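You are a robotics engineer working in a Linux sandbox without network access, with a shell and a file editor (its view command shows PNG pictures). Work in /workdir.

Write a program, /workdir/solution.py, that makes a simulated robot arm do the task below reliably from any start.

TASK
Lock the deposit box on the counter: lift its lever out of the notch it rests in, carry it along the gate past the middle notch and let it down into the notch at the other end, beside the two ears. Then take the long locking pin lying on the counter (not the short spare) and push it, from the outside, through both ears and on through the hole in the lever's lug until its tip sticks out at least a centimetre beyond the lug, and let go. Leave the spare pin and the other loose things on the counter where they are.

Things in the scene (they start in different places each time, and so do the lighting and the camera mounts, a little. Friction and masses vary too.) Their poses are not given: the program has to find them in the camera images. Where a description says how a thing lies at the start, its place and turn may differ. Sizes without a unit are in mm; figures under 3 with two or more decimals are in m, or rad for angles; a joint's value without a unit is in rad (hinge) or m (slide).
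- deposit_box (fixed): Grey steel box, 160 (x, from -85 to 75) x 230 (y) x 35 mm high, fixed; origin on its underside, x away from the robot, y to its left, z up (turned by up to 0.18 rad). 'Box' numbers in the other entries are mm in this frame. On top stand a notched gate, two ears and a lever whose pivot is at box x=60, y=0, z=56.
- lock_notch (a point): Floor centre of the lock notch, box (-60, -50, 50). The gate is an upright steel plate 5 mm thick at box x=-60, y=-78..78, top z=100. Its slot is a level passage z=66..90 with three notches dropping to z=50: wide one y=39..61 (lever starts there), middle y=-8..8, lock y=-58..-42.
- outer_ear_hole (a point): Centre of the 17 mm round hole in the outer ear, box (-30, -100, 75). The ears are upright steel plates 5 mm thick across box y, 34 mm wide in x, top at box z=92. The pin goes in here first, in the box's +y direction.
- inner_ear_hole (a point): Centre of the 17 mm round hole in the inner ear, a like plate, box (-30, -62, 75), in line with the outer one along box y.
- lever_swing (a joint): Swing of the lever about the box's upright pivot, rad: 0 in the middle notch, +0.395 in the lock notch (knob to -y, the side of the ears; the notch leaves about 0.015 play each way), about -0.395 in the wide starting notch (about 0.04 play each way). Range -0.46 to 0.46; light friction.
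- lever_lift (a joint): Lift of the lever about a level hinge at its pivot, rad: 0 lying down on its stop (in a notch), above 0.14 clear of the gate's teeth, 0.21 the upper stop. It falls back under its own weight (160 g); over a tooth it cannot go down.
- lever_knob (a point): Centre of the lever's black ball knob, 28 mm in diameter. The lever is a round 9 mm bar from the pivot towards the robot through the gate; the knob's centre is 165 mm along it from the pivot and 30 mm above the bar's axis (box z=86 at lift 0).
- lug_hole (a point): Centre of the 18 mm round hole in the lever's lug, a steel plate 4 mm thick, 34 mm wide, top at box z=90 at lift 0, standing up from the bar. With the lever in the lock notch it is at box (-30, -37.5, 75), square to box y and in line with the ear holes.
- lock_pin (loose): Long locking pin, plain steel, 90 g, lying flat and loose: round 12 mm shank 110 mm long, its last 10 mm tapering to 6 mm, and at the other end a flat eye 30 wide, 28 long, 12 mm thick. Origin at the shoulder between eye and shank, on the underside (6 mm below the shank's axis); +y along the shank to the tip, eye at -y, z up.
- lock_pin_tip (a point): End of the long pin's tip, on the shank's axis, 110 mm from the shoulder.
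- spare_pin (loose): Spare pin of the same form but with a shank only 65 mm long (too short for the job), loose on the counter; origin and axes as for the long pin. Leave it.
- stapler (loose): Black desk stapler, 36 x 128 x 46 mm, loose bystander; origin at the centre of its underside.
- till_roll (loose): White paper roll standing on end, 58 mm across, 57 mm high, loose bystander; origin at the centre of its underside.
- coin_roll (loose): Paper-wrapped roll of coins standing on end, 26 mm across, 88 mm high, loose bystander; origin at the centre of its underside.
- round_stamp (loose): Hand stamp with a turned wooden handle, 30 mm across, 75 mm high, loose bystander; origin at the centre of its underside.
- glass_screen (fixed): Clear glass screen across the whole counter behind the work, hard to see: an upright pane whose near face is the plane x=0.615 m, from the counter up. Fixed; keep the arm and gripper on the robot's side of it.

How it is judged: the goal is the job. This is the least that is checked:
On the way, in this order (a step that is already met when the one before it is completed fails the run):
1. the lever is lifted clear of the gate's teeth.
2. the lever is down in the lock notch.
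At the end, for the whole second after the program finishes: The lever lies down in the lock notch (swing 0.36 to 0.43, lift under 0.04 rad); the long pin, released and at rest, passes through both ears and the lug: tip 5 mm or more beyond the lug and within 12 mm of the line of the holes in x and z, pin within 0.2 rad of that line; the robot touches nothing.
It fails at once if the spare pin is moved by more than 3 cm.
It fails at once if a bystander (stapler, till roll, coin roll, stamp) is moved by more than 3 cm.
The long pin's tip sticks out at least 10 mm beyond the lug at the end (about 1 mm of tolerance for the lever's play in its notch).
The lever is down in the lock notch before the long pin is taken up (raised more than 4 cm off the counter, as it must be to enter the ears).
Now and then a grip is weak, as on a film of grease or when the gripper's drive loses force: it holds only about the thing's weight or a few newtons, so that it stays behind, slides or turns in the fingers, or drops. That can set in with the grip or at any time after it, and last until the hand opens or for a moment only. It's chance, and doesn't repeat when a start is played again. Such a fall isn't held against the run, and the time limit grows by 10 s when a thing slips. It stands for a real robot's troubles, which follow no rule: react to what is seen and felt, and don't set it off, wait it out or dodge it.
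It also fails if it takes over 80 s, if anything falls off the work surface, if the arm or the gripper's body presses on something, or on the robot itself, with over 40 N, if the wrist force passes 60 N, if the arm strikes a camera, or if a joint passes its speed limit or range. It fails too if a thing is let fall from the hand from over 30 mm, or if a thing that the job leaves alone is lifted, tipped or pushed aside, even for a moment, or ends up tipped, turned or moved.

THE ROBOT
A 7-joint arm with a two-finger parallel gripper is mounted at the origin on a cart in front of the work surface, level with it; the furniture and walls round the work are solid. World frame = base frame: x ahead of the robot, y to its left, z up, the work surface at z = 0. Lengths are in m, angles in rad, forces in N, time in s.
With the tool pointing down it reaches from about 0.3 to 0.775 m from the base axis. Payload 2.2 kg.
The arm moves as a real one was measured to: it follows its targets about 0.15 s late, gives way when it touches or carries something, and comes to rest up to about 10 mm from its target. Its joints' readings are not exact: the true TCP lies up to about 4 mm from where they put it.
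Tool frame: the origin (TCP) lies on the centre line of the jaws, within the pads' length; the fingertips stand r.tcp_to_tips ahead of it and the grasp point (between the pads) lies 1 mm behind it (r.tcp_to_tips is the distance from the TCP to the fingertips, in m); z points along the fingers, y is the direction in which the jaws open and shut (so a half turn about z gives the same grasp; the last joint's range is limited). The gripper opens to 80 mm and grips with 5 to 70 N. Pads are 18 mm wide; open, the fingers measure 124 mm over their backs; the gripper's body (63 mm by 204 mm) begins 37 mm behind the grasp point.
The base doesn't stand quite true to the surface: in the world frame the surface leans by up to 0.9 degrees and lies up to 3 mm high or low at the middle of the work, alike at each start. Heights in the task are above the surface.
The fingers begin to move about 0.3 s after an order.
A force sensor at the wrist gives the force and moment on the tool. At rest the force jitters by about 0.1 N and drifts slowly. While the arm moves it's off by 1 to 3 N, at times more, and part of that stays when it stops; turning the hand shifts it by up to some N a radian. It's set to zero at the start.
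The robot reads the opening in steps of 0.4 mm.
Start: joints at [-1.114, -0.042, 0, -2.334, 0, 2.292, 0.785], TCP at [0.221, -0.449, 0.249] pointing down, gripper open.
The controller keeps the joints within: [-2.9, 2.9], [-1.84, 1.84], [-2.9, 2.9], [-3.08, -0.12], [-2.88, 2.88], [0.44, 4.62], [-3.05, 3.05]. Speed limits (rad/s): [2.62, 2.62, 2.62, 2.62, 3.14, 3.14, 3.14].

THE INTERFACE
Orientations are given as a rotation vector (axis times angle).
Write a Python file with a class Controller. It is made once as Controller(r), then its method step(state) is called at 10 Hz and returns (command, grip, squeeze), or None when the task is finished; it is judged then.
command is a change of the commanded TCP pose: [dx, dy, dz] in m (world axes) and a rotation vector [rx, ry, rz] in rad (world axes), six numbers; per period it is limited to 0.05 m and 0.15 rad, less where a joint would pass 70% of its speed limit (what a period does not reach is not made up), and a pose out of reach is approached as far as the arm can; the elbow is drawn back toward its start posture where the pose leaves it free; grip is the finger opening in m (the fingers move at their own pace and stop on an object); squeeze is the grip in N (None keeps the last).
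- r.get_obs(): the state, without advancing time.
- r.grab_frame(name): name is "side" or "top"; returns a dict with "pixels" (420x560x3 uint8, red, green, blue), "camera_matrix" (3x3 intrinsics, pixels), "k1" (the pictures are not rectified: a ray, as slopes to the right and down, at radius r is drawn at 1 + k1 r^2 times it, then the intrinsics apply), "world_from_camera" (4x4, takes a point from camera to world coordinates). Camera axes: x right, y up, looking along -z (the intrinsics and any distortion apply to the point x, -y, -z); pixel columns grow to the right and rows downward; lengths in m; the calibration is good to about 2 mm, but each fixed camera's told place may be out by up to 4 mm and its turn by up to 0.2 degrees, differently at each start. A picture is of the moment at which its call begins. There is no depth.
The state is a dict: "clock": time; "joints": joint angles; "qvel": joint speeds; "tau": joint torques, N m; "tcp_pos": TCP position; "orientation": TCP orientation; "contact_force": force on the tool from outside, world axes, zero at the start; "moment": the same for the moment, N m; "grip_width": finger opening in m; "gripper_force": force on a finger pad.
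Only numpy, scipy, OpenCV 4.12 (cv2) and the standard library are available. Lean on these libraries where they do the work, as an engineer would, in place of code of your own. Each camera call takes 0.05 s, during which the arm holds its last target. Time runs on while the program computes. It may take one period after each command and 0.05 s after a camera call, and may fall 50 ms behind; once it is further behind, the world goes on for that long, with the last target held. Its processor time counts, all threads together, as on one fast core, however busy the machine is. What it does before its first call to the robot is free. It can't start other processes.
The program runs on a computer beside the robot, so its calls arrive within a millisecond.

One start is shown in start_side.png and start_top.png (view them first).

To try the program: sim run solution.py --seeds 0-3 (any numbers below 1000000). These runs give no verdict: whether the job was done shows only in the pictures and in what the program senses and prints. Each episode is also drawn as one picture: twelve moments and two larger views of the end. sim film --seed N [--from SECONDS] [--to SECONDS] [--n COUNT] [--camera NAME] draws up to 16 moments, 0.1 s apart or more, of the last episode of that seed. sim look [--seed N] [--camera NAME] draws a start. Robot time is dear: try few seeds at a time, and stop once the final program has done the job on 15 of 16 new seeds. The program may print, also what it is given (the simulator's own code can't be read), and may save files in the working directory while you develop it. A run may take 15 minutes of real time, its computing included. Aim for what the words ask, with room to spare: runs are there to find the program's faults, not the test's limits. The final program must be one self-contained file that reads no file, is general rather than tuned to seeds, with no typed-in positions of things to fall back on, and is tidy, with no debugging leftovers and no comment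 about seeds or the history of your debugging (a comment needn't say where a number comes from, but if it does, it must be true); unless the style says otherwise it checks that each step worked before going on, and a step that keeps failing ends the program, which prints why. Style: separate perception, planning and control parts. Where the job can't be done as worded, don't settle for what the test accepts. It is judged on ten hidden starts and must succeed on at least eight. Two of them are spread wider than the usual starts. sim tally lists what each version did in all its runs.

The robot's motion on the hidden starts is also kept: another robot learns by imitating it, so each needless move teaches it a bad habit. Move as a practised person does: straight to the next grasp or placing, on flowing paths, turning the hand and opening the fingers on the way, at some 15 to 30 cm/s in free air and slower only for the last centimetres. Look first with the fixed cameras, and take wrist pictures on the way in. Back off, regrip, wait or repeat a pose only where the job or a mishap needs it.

View /workdir/start_side.png

View /workdir/start_top.png

```bash
cd /workdir; ls -la; sim --help; sim run --help; sim look --help; sim film --help; nproc; python3 -c "import cv2,scipy,numpy;print(cv2.__version__,scipy.__version__,numpy.__version__)"; python3 -c "import matplotlib"
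```

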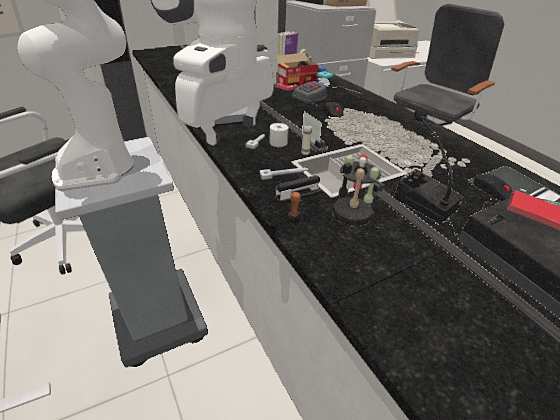

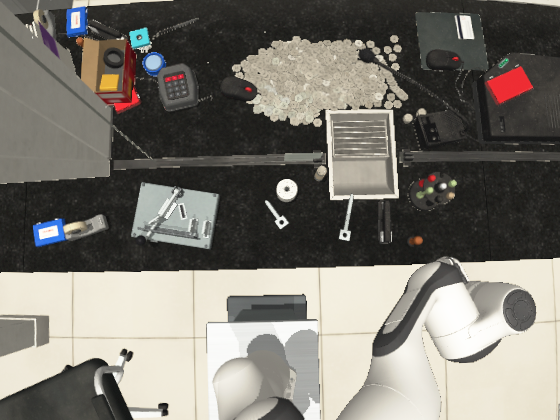

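```text
total 752
drwxr-xr-x  3 agent agent   4096 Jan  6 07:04 .
drwxr-xr-x 23 root  root    4096 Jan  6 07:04 ..
drwxr-xr-x  2 agent agent   4096 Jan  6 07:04 pics
-rw-r--r--  1 agent agent 430170 Jan  1  1970 start_side.png
-rw-r--r--  1 agent agent 321636 Jan  1  1970 start_top.png
usage: sim [-h] {run,look,film,tally} ...

positional arguments:
  {run,look,film,tally}

options:
  -h, --help            show this help message and exit
usage: sim run [-h] [--seeds SEEDS] [--film] program

positional arguments:
  program

options:
  -h, --help     show this help message and exit
  --seeds SEEDS
  --film
usage: sim look [-h] [--seed SEED] [--camera CAMERA]

options:
  -h, --help       show this help message and exit
  --seed SEED
  --camera CAMERA
usage: sim film [-h] [--seed SEED] [--from START] [--to STOP] [--n N]
                [--camera CAMERA]

options:
  -h, --help       show this help message and exit
  --seed SEED
  --from START
  --to STOP
  --n N
  --camera CAMERA
4
4.12.0 1.16.1 2.3.5
Traceback (most recent call last):
  File "<string>", line 1, in <module>
    import matplotlib
ModuleNotFoundError: No module named 'matplotlib'
```

```bash
cd /workdir; mkdir -p data; cat > grab.py <<'E'
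import numpy as np, pickle, os, time
class Controller:
    def __init__(s, r):
        s.r=r
        print([a for a in dir(r) if not a.startswith('_')], r.tcp_to_tips)
        d={n:r.grab_frame(n) for n in ('top','side')}
        d['obs']=r.get_obs()
        k=len(os.listdir('data'))
        pickle.dump(d,open(f'data/s{k}.pkl','wb'))
        np.set_printoptions(precision=4,suppress=True)
        for n in ('top','side'):
            print(n,{a:b for a,b in d[n].items() if a!='pixels'})
        print(d['obs'])
    def step(s,st): return None
E
sim run grab.py --seeds 0-1; ls pics data; sim look --seed 2; sim tally
```

```text
seed 0: ran (1.4 s)
  peaks (forces smoothed over 0.04 s; joint_speed as a share of its limit): {'wrist_N': 0.06, 'joint_speed': 0.0}
  printed:
    ['Unreachable', 'get_obs', 'grab_frame', 'tcp_to_tips'] 0.008
    top {'camera_matrix': array([[411.2473,   0.    , 275.6926],
           [  0.    , 411.2473, 213.505 ],
           [  0.    ,   0.    ,   1.    ]]), 'k1': -0.1196411425756478, 'world_from_camera': array([[ 0.0041,  0.9926, -0.1213,  0.3316],
           [-1.    ,  0.0033, -0.0065, -0.0475],
           [-0.0061,  0.1213,  0.9926,  1.1765],
           [ 0.    ,  0.    ,  0.    ,  1.    ]])}
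    side {'camera_matrix': array([[340.0481,   0.    , 273.8061],
           [  0.    , 340.0481, 211.6647],
           [  0.    ,   0.    ,   1.    ]]), 'k1': -0.08081086669702725, 'world_from_camera': array([[ 0.8618,  0.3272, -0.3877, -0.0117],
           [-0.5069,  0.5264, -0.6826, -0.9596],
           [-0.0193,  0.7847,  0.6195,  0.5057],
           [ 0.    ,  0.    ,  0.    ,  1.    ]])}
    {'clock': 0.1, 'joints': array([-1.1141, -0.0426,  0.0001, -2.3372,  0.    ,  2.2922,  0.7854]), 'qvel': array([ 0.002 ,  0.0018, -0.0027, -0.0001,  0.0031, -0.0012, -0.0004]), 'tau': array([ -0.1728, -26.8535,  -0.2091,  21.4068,   0.4766,   2.4718,
             0.0423]), 'tcp_pos': array([ 0.22  , -0.4477,  0.2483]), 'orientation': array([-2.6656,  1.6601,  0.0032]), 'contact_force': array([-0.0831, -0.1232,  0.0888]), 'moment': array([-0.0008, -0.0027, -0.0086]), 'gripper_force': 0.0, 'grip_width': 0.080514}
seed 1: ran (1.4 s)
  peaks (forces smoothed over 0.04 s; joint_speed as a share of its limit): {'wrist_N': 0.06, 'joint_speed': 0.0}
  printed:
    ['Unreachable', 'get_obs', 'grab_frame', 'tcp_to_tips'] 0.008
    top {'camera_matrix': array([[411.2473,   0.    , 275.6926],
           [  0.    , 411.2473, 213.505 ],
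           [  0.    ,   0.    ,   1.    ]]), 'k1': -0.1196411425756478, 'world_from_camera': array([[-0.0193,  0.9948, -0.0996,  0.3338],
           [-0.9998, -0.0195, -0.0013, -0.0589],
           [-0.0032,  0.0995,  0.995 ,  1.1735],
           [ 0.    ,  0.    ,  0.    ,  1.    ]])}
    side {'camera_matrix': array([[340.0481,   0.    , 273.8061],
           [  0.    , 340.0481, 211.6647],
           [  0.    ,   0.    ,   1.    ]]), 'k1': -0.08081086669702725, 'world_from_camera': array([[ 0.8699,  0.324 , -0.3719,  0.0058],
           [-0.4931,  0.5574, -0.6679, -0.9546],
           [-0.0091,  0.7644,  0.6447,  0.5287],
           [ 0.    ,  0.    ,  0.    ,  1.    ]])}
    {'clock': 0.1, 'joints': array([-1.1141, -0.0426,  0.0001, -2.3372,  0.    ,  2.2923,  0.7854]), 'qvel': array([ 0.0015, -0.0014,  0.0013, -0.0002, -0.0012,  0.0005, -0.0011]), 'tau': array([ -0.1711, -26.8507,  -0.2131,  21.4008,   0.4815,   2.4711,
             0.0279]), 'tcp_pos': array([ 0.22  , -0.4477,  0.2483]), 'orientation': array([-2.6656,  1.6601,  0.0032]), 'contact_force': array([ 0.1868, -0.0026,  0.084 ]), 'moment': array([ 0.0091,  0.0034, -0.0007]), 'gripper_force': 0.0, 'grip_width': 0.080514}
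2 run
data:
s0.pkl
s1.pkl

pics:
picture: /workdir/pics/look_1.png
version 1, grab.py: 2 runs, on seeds 0-1; peak wrist force 0 N, highest fall 0 mm, largest shift of a thing to be left alone 0 mm
The program as it stands hasn't run.
```

```bash
cd /workdir; sim run grab.py --seeds 2-15 | grep -c ran; cat > v.py <<'E'
import pickle,cv2,numpy as np
ims=[];sd=[]
for k in range(16):
    d=pickle.load(open(f'data/s{k}.pkl','rb'))
    ims.append(cv2.resize(d['top']['pixels'][135:285,60:500,::-1],None,fx=2,fy=2,interpolation=cv2.INTER_CUBIC))
cv2.imwrite('pics/a.png',np.vstack([np.hstack(ims[i:i+2]) for i in range(0,8,2)]))
cv2.imwrite('pics/b.png',np.vstack([np.hstack(ims[i:i+2]) for i in range(8,16,2)]))
d=pickle.load(open(f'data/s0.pkl','rb'))
cv2.imwrite('pics/c.png',cv2.resize(d['top']['pixels'][150:280,110:400,::-1],None,fx=6,fy=6,interpolation=cv2.INTER_CUBIC))
E
python3 v.py
```

View /workdir/pics/a.png

View /workdir/pics/b.png

View /workdir/pics/c.png

View /workdir/pics/look_1.png

```text
14
```

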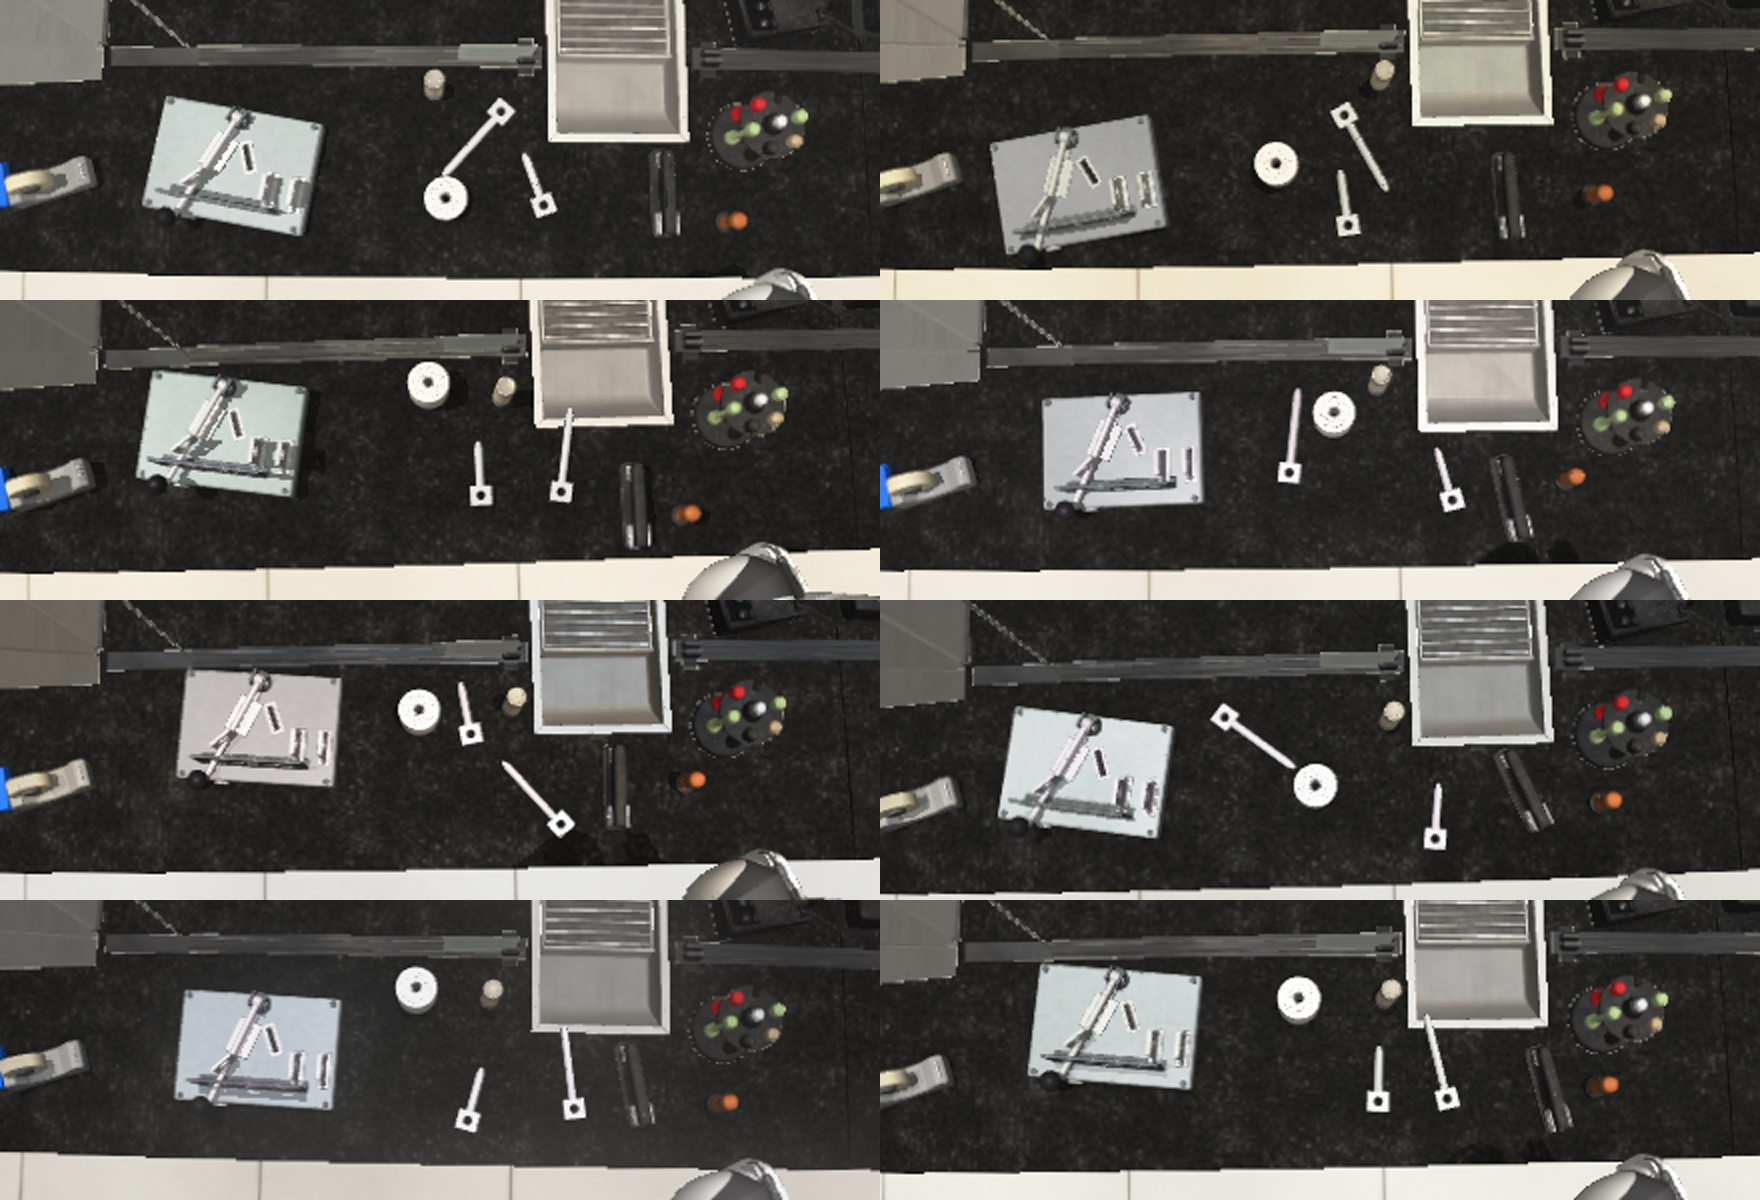

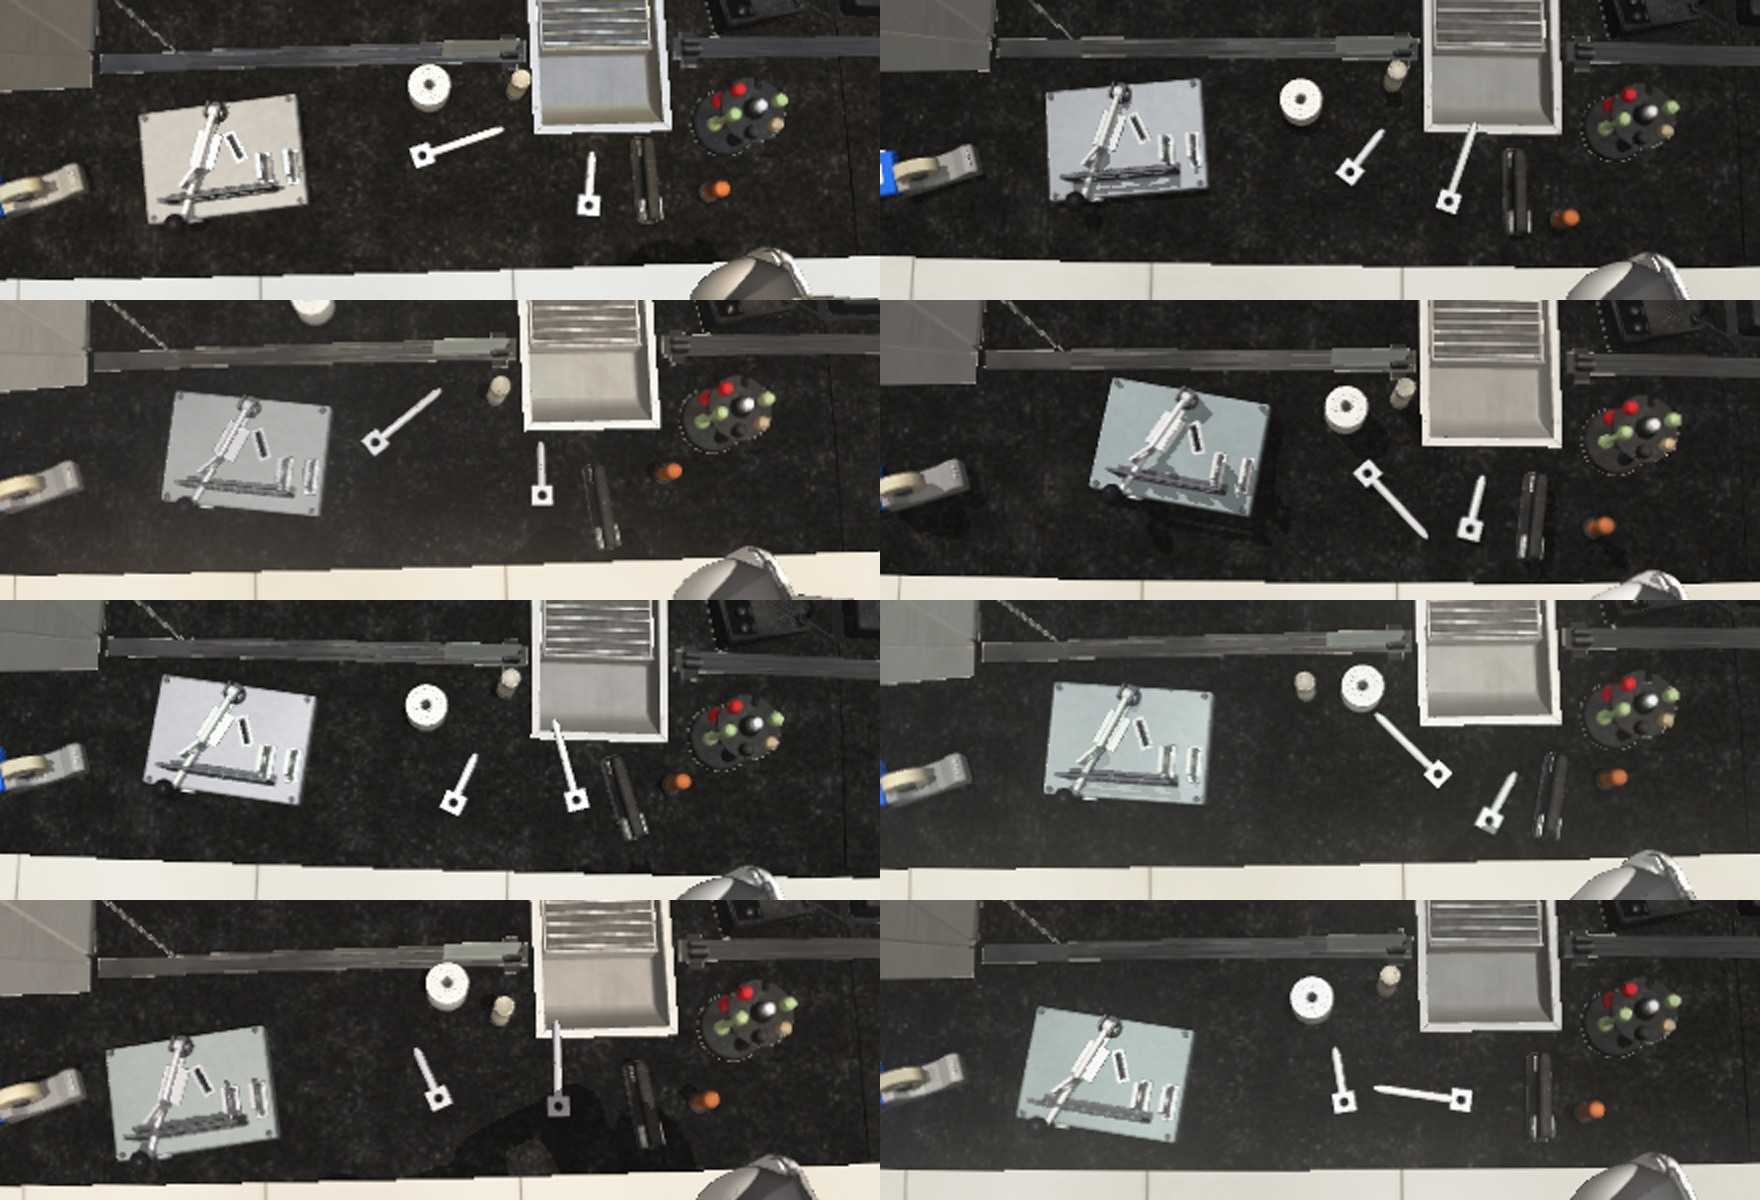

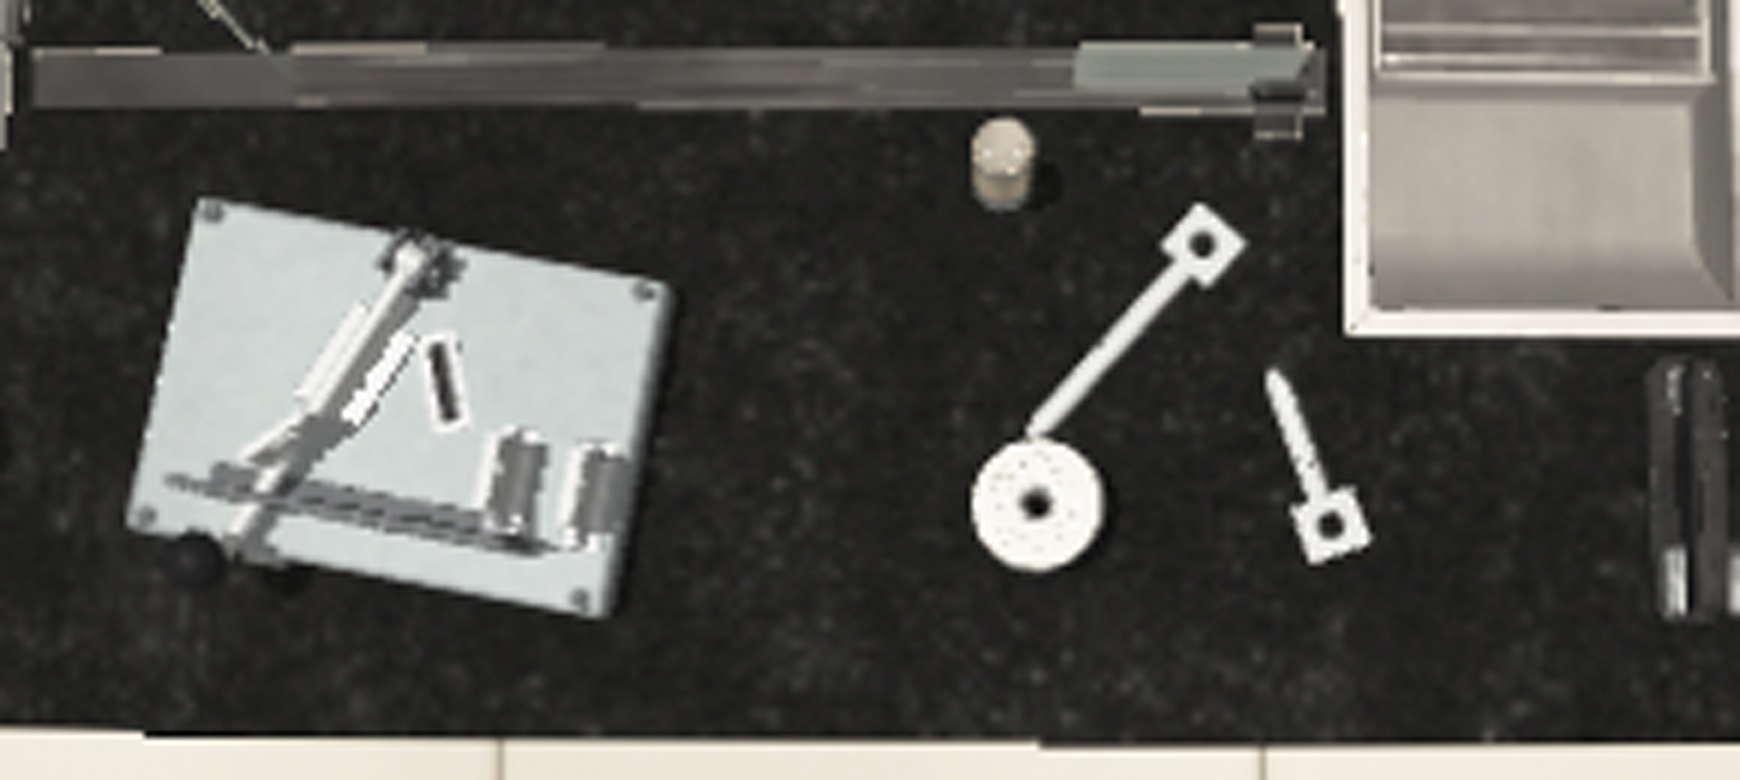

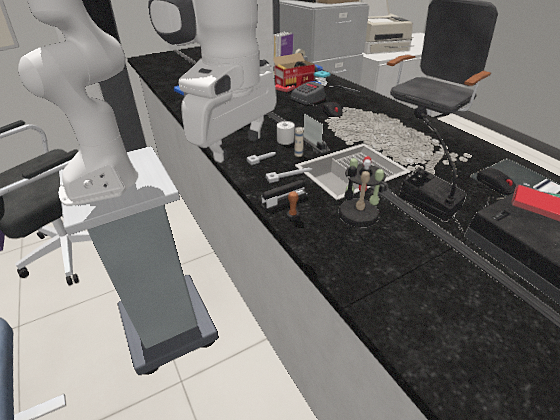

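```bash
cd /workdir; cat > util.py <<'E'
import pickle,cv2,numpy as np
def load(k): return pickle.load(open(f'data/s{k}.pkl','rb'))
def proj(f,P):
    T=np.linalg.inv(f['world_from_camera']); c=P@T[:3,:3].T+T[:3,3]
    u=np.stack([c[...,0]/-c[...,2],c[...,1]/c[...,2]],-1)
    u=u*(1+f['k1']*(u**2).sum(-1,keepdims=True)); K=f['camera_matrix']
    return u*K[0,0]+K[:2,2]
def ortho(f,x0,x1,y0,y1,z,res=.001):
    X,Y=np.meshgrid(np.arange(x1,x0,-res),np.arange(y1,y0,-res),indexing='ij')
    uv=proj(f,np.stack([X,Y,0*X+z],-1)).astype('f4')
    return cv2.remap(f['pixels'],uv[...,0],uv[...,1],cv2.INTER_CUBIC)
E
cat > v.py <<'E'
from util import *
ims=[ortho(load(k)['top'],.28,.9,-.6,.7,0) for k in range(16)]
g=[cv2.cvtColor(i,cv2.COLOR_RGB2GRAY).astype('f4') for i in ims]
for k in range(16):
    out=[]
    for (a,b,c,d) in [(100,330,830,1090),(20,250,150,500)]:
        W=np.eye(2,3,dtype='f4')
        cc,W=cv2.findTransformECC(g[0][a:b,c:d],g[k][a:b,c:d],W,cv2.MOTION_TRANSLATION)
        out+=[-W[1,2],-W[0,2]]
    print(k,np.round(out,1))
m=np.median(ims,0).astype('u1')[...,::-1].copy()
mx=np.max(ims,0)[...,::-1].copy()
for im in (m,mx):
  for x in np.arange(.3,.9,.1): cv2.line(im,(0,int((.9-x)*1000)),(1300,int((.9-x)*1000)),(0,160,0)); cv2.putText(im,'%.1f'%x,(0,int((.9-x)*1000)),0,.5,(0,255,255))
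  for y in np.arange(-.5,.7,.1): cv2.line(im,(int((.7-y)*1000),0),(int((.7-y)*1000),700),(0,160,0)); cv2.putText(im,'%.1f'%y,(int((.7-y)*1000),15),0,.5,(0,255,255))
cv2.imwrite('pics/a.png',np.vstack([m,mx]))
E
python3 v.py
```

View /workdir/pics/a.png

```text
0 [-0.  0. -0. -0.]
1 [-5.5  5.  -7.9  5. ]
2 [ 1.2  0.9 -0.2  2.1]
3 [-1.6 -2.5 -6.2 -1.6]
4 [-4.6  0.6 -4.8 -1.9]
5 [-8.5  1.2 -9.9 -0.7]
6 [-0.4 -1.  -4.7  1.8]
7 [-0.7  1.  -4.3  2.5]
8 [-3.4 -0.8 -3.7 -1.3]
9 [2.6 1.2 2.8 0.8]
10 [-2.9  1.5 -3.6  1.4]
11 [-7.9  0.  -9.9 -1.2]
12 [-3.6  2.1 -3.5  2.3]
13 [-0.4  0.1 -2.2  2.2]
14 [-3.7  5.4 -6.2  6.7]
15 [-3.2  3.1 -4.9  4.1]
```

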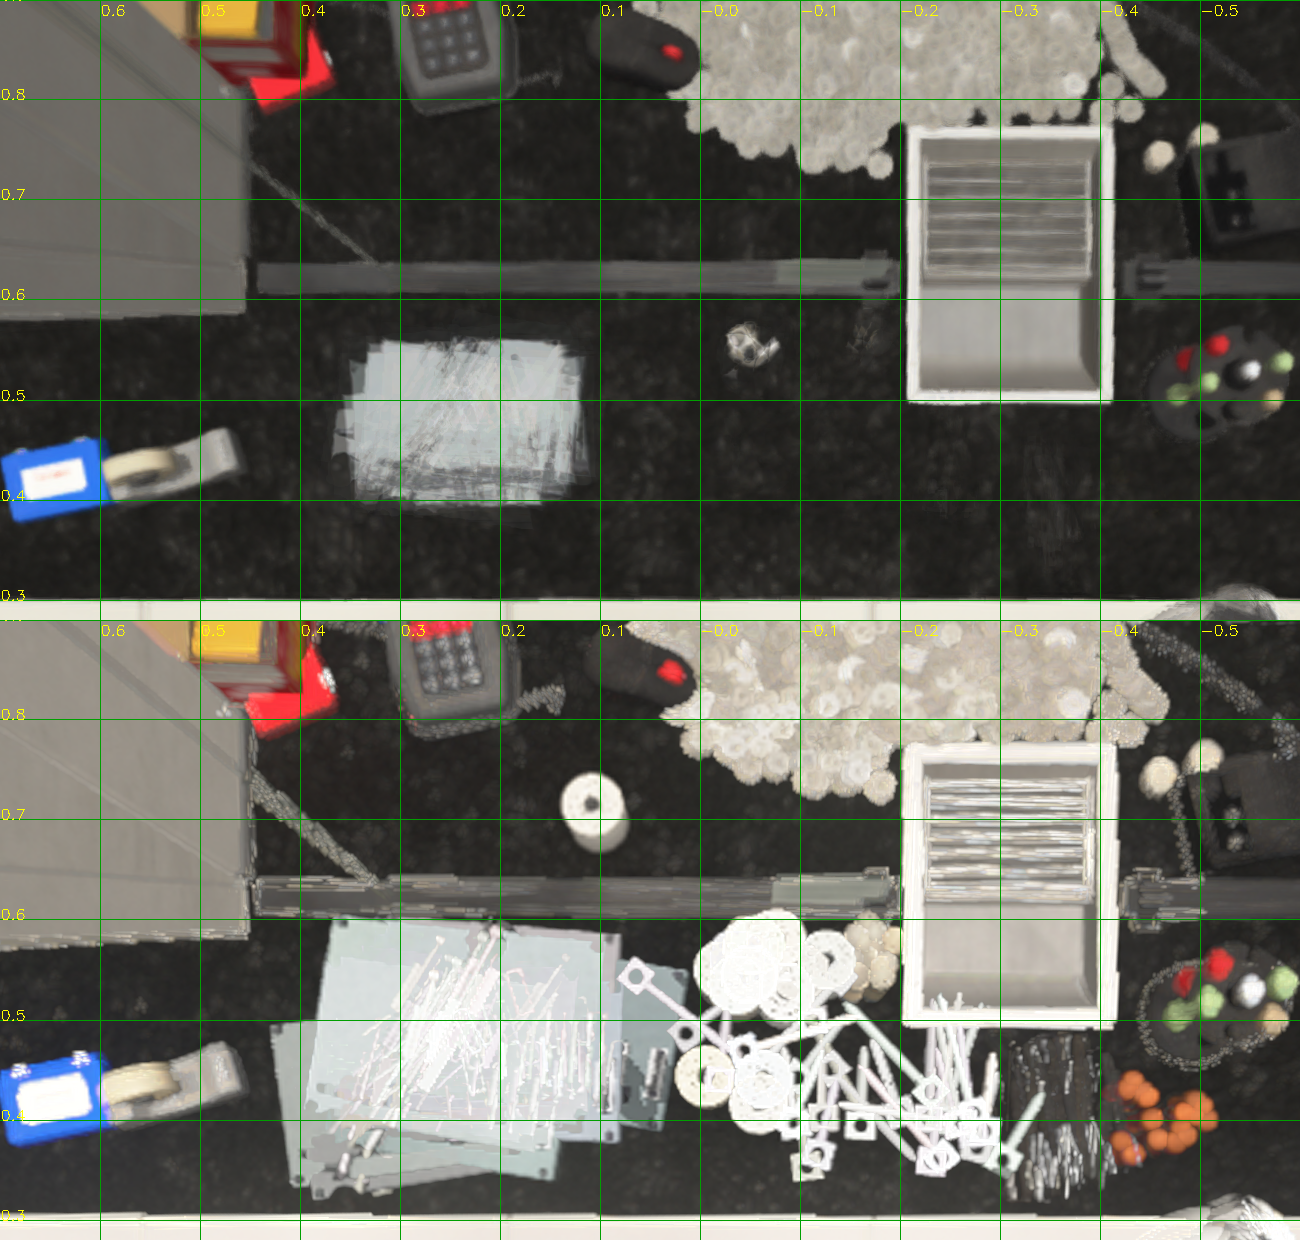

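```bash
cd /workdir; cat > v.py <<'E'
from util import *
ims=[]
for k in range(16):
    o=ortho(load(k)['top'],.29,.62,-.53,-.1,0.03)
    ims.append((255*(o/255.)**.55).astype('u1')[...,::-1])
cv2.imwrite('pics/a.png',np.vstack([np.hstack(ims[i:i+4]) for i in range(0,16,4)]))
ims=[cv2.resize(load(k)['side']['pixels'][110:240,220:380,::-1],None,fx=3,fy=3,interpolation=cv2.INTER_CUBIC) for k in range(12)]
cv2.imwrite('pics/b.png',np.vstack([np.hstack(ims[i:i+4]) for i in range(0,12,4)]))
E
python3 v.py
```

View /workdir/pics/a.png

View /workdir/pics/b.png

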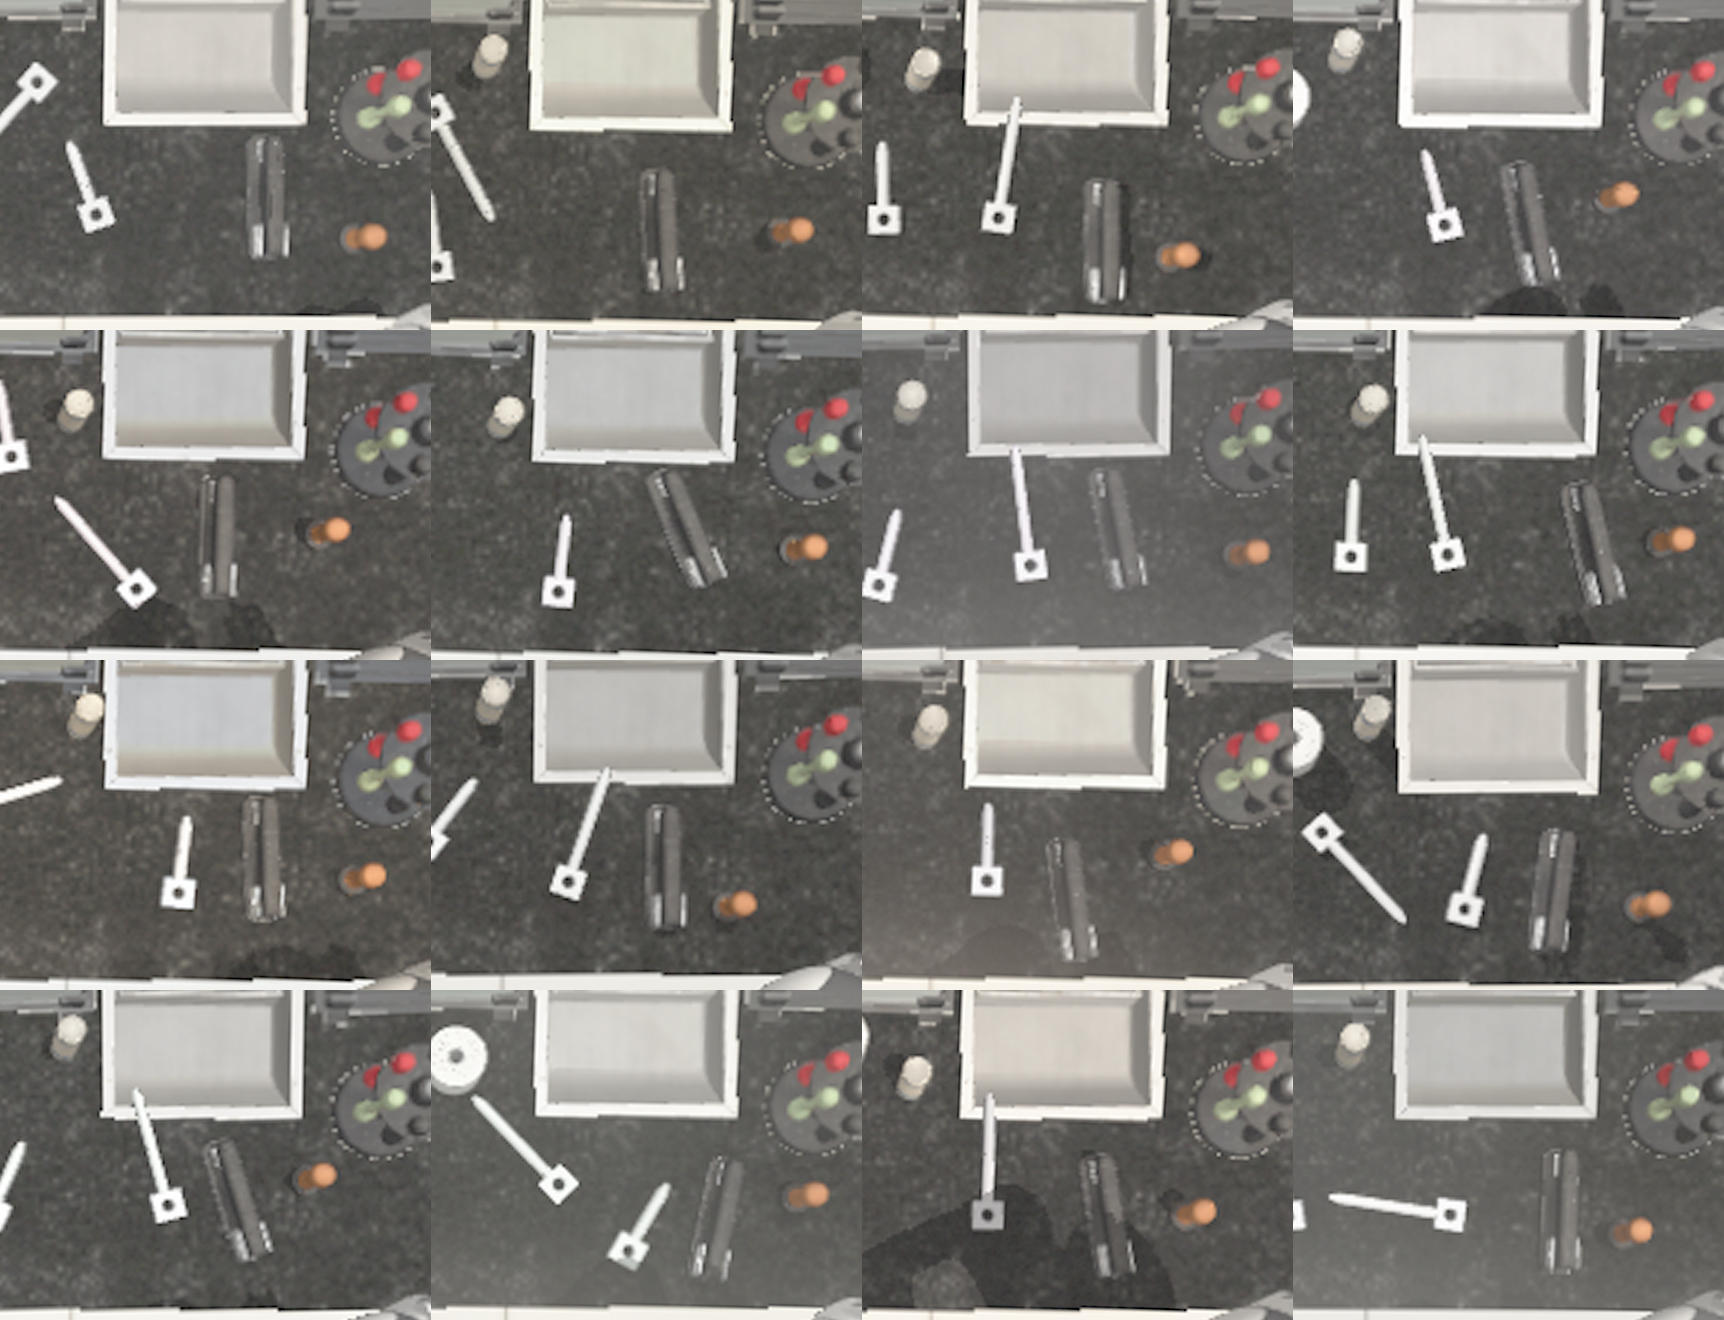

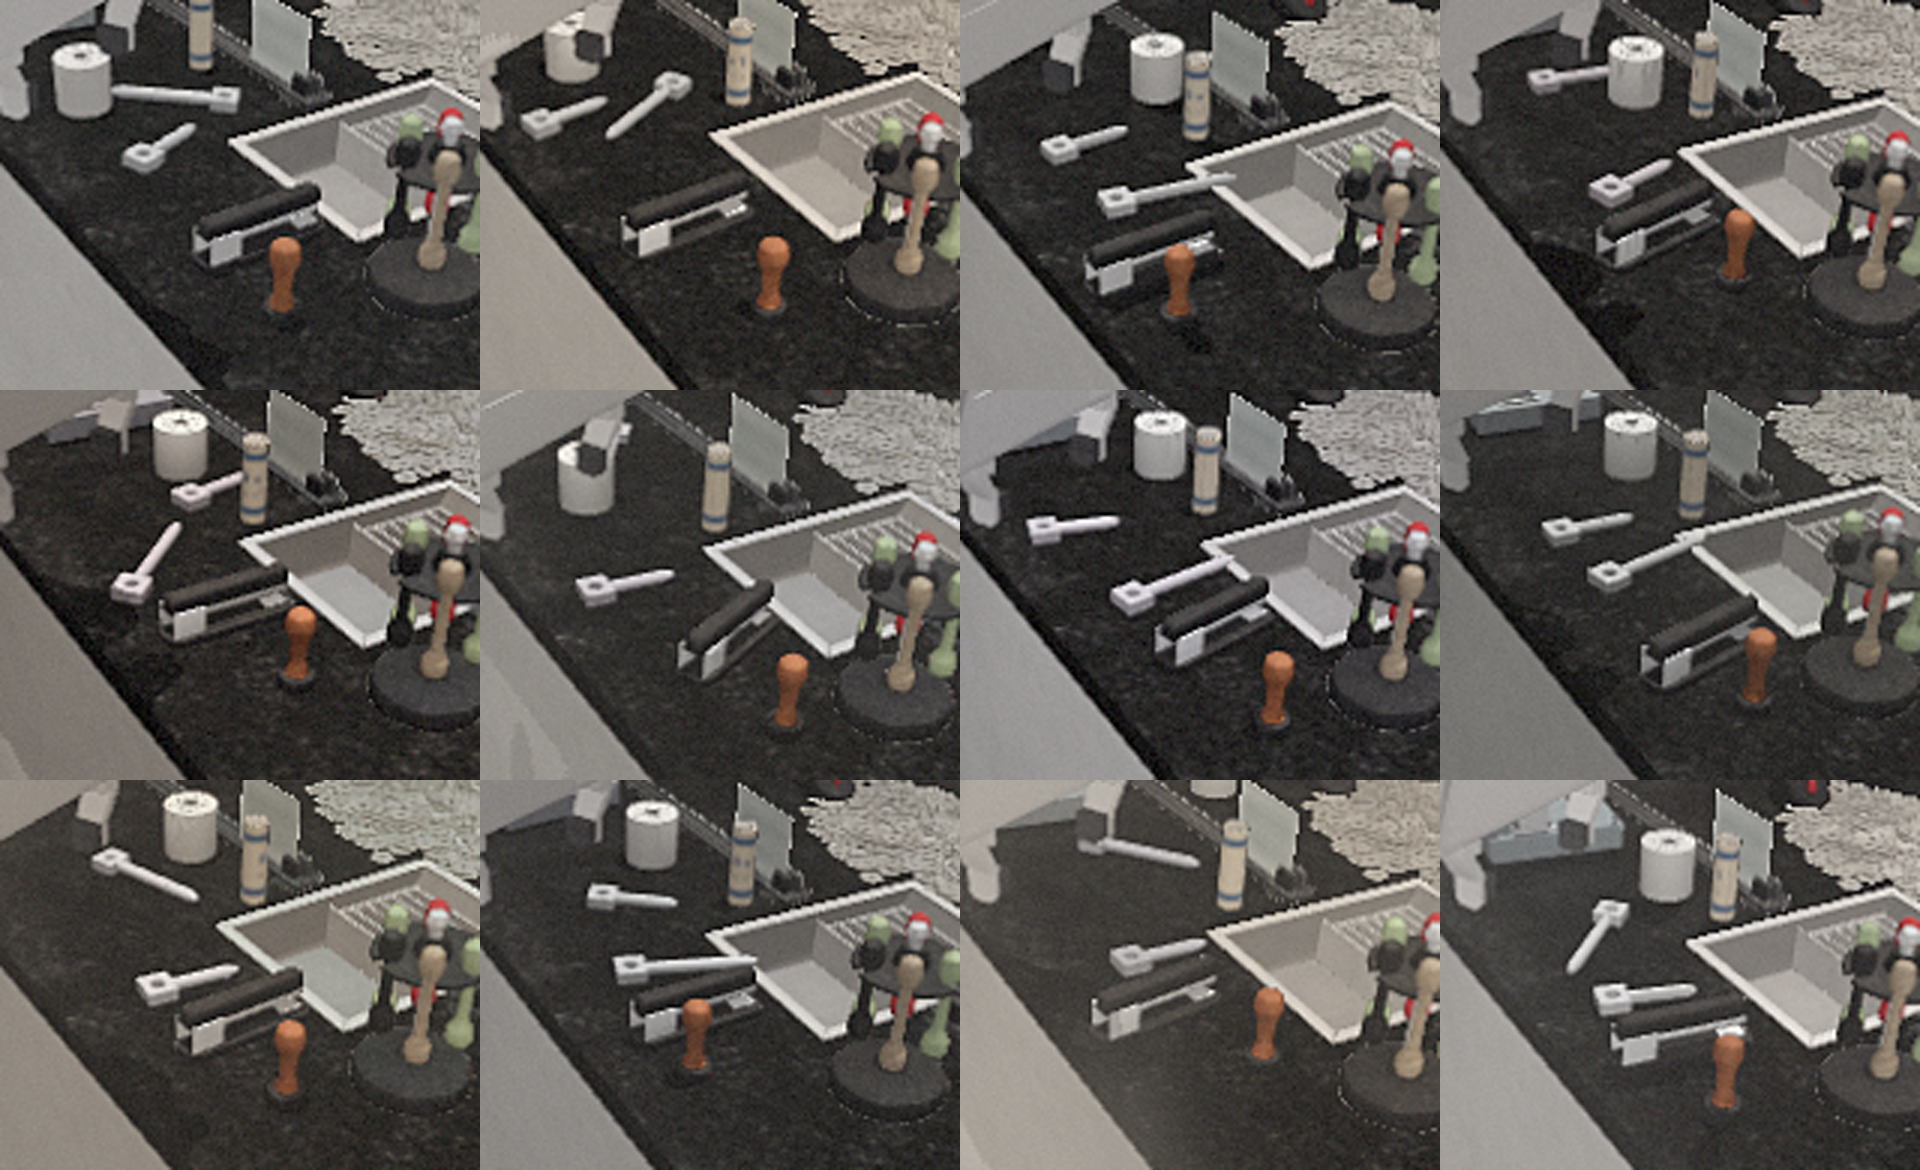

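```bash
cd /workdir; cat > v.py <<'E'
from util import *
# hand-picked stapler ends (from the montage) to get an average look
ends={0:(265,138,270,258),1:(658-431,168,665-431,292),2:(1102-862,178,1105-862,302),3:(1517-1293,163,1541-1293,283),4:(218,476-330,219,598-330),7:(1579-1293,483-330,1608-1293,603-330),9:(663-431,805-660,667-431,930-660),11:(1557-1293,828-660,1549-1293,952-660),15:(1562-1293,1150-990,1562-1293,1272-990)}
acc=[]
for k,(a,b,c,d) in ends.items():
    o=ortho(load(k)['top'],.29,.62,-.53,-.1,0.03)
    ang=np.degrees(np.arctan2(c-a,d-b)); cx,cy=(a+c)/2,(b+d)/2
    M=cv2.getRotationMatrix2D((cx,cy),-ang,1); M[:,2]+=[40-cx,80-cy]
    acc.append(cv2.warpAffine(o,M,(80,160)))
m=np.mean(acc,0)
np.set_printoptions(linewidth=200)
print(m.mean(2)[8:152:6,14:68:3].astype(int))
cv2.imwrite('pics/a.png',cv2.resize((255*(np.hstack(acc+[m])/255)**.6).astype('u1')[...,::-1],None,fx=2.2,fy=2.2))
d=load(0)['top']['pixels'].mean(2)
print(d[185:250:2,130:226:3].astype(int))
E
python3 v.py
```

View /workdir/pics/a.png

```text
[[ 38  39  39  38  36  35  35  36  37  37  36  38  40  39  39  40  42  43]
 [ 33  32  32  33  33  32  31  29  30  32  30  29  30  32  33  34  32  32]
 [ 34  33  32  39  54  61  60  56  53  38  44  49  46  40  33  31  30  30]
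 [ 34  32  38  55  59  56 108 122  58  45  56  66  70  57  40  30  31  31]
 [ 35  33  40  55  57  54  93  86  42  48  60  66  65  59  45  32  28  29]
 [ 32  31  38  55  57  60  84  85  44  46  60  63  61  56  44  32  28  29]
 [ 32  30  39  54  55  51  69  65  43  47  59  63  60  56  44  30  28  28]
 [ 31  29  39  56  56  49  42  31  32  48  61  64  61  59  46  29  28  28]
 [ 31  33  43  58  54  46  39  29  32  53  67  67  65  63  49  31  29  29]
 [ 35  31  43  59  50  43  36  29  32  50  63  65  63  58  41  29  28  28]
 [ 33  31  45  59  47  38  32  27  31  50  65  68  69  63  42  29  30  30]
 [ 32  30  48  55  43  38  32  26  32  52  68  71  65  59  40  30  29  30]
 [ 32  31  46  51  43  39  33  26  34  53  64  66  63  58  40  32  33  32]
 [ 34  31  50  54  44  39  32  26  35  54  66  67  63  55  39  33  33  32]
 [ 35  30  51  57  45  40  34  26  36  54  65  64  61  55  37  33  33  32]
 [ 32  33  54  57  46  42  34  27  38  56  67  67  64  54  36  32  32  31]
 [ 33  33  53  57  45  42  35  28  39  60  70  70  67  56  38  31  31  31]
 [ 30  34  48  62  98 134 118  46  42  66  69  67  63  75 118  62  30  29]
 [ 32  32  49  66 110 151 145  47  40  67  70  65  61  81 136  79  32  31]
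 [ 31  32  45  71 144 173 131  45  42  64  73  69  62  85 152  74  32  32]
 [ 32  32  45  68 111 153 134  43  40  63  71  68  63  76 141  76  30  31]
 [ 33  31  44  70 105 143 115  39  42  56  59  58  59  84 150  66  29  30]
 [ 33  33  35  46  56  74  70  51  53  53  47  44  34  44  58  41  33  34]
 [ 32  31  31  31  31  29  29  29  29  31  32  31  30  29  30  34  34  32]]
[[37 37 47 ... 37 30 32]
 [32 35 59 ... 32 34 34]
 [35 28 45 ... 40 29 40]
 ...
 [42 45 53 ... 33 30 40]
 [39 39 45 ... 31 31 30]
 [42 41 51 ... 29 31 32]]
```

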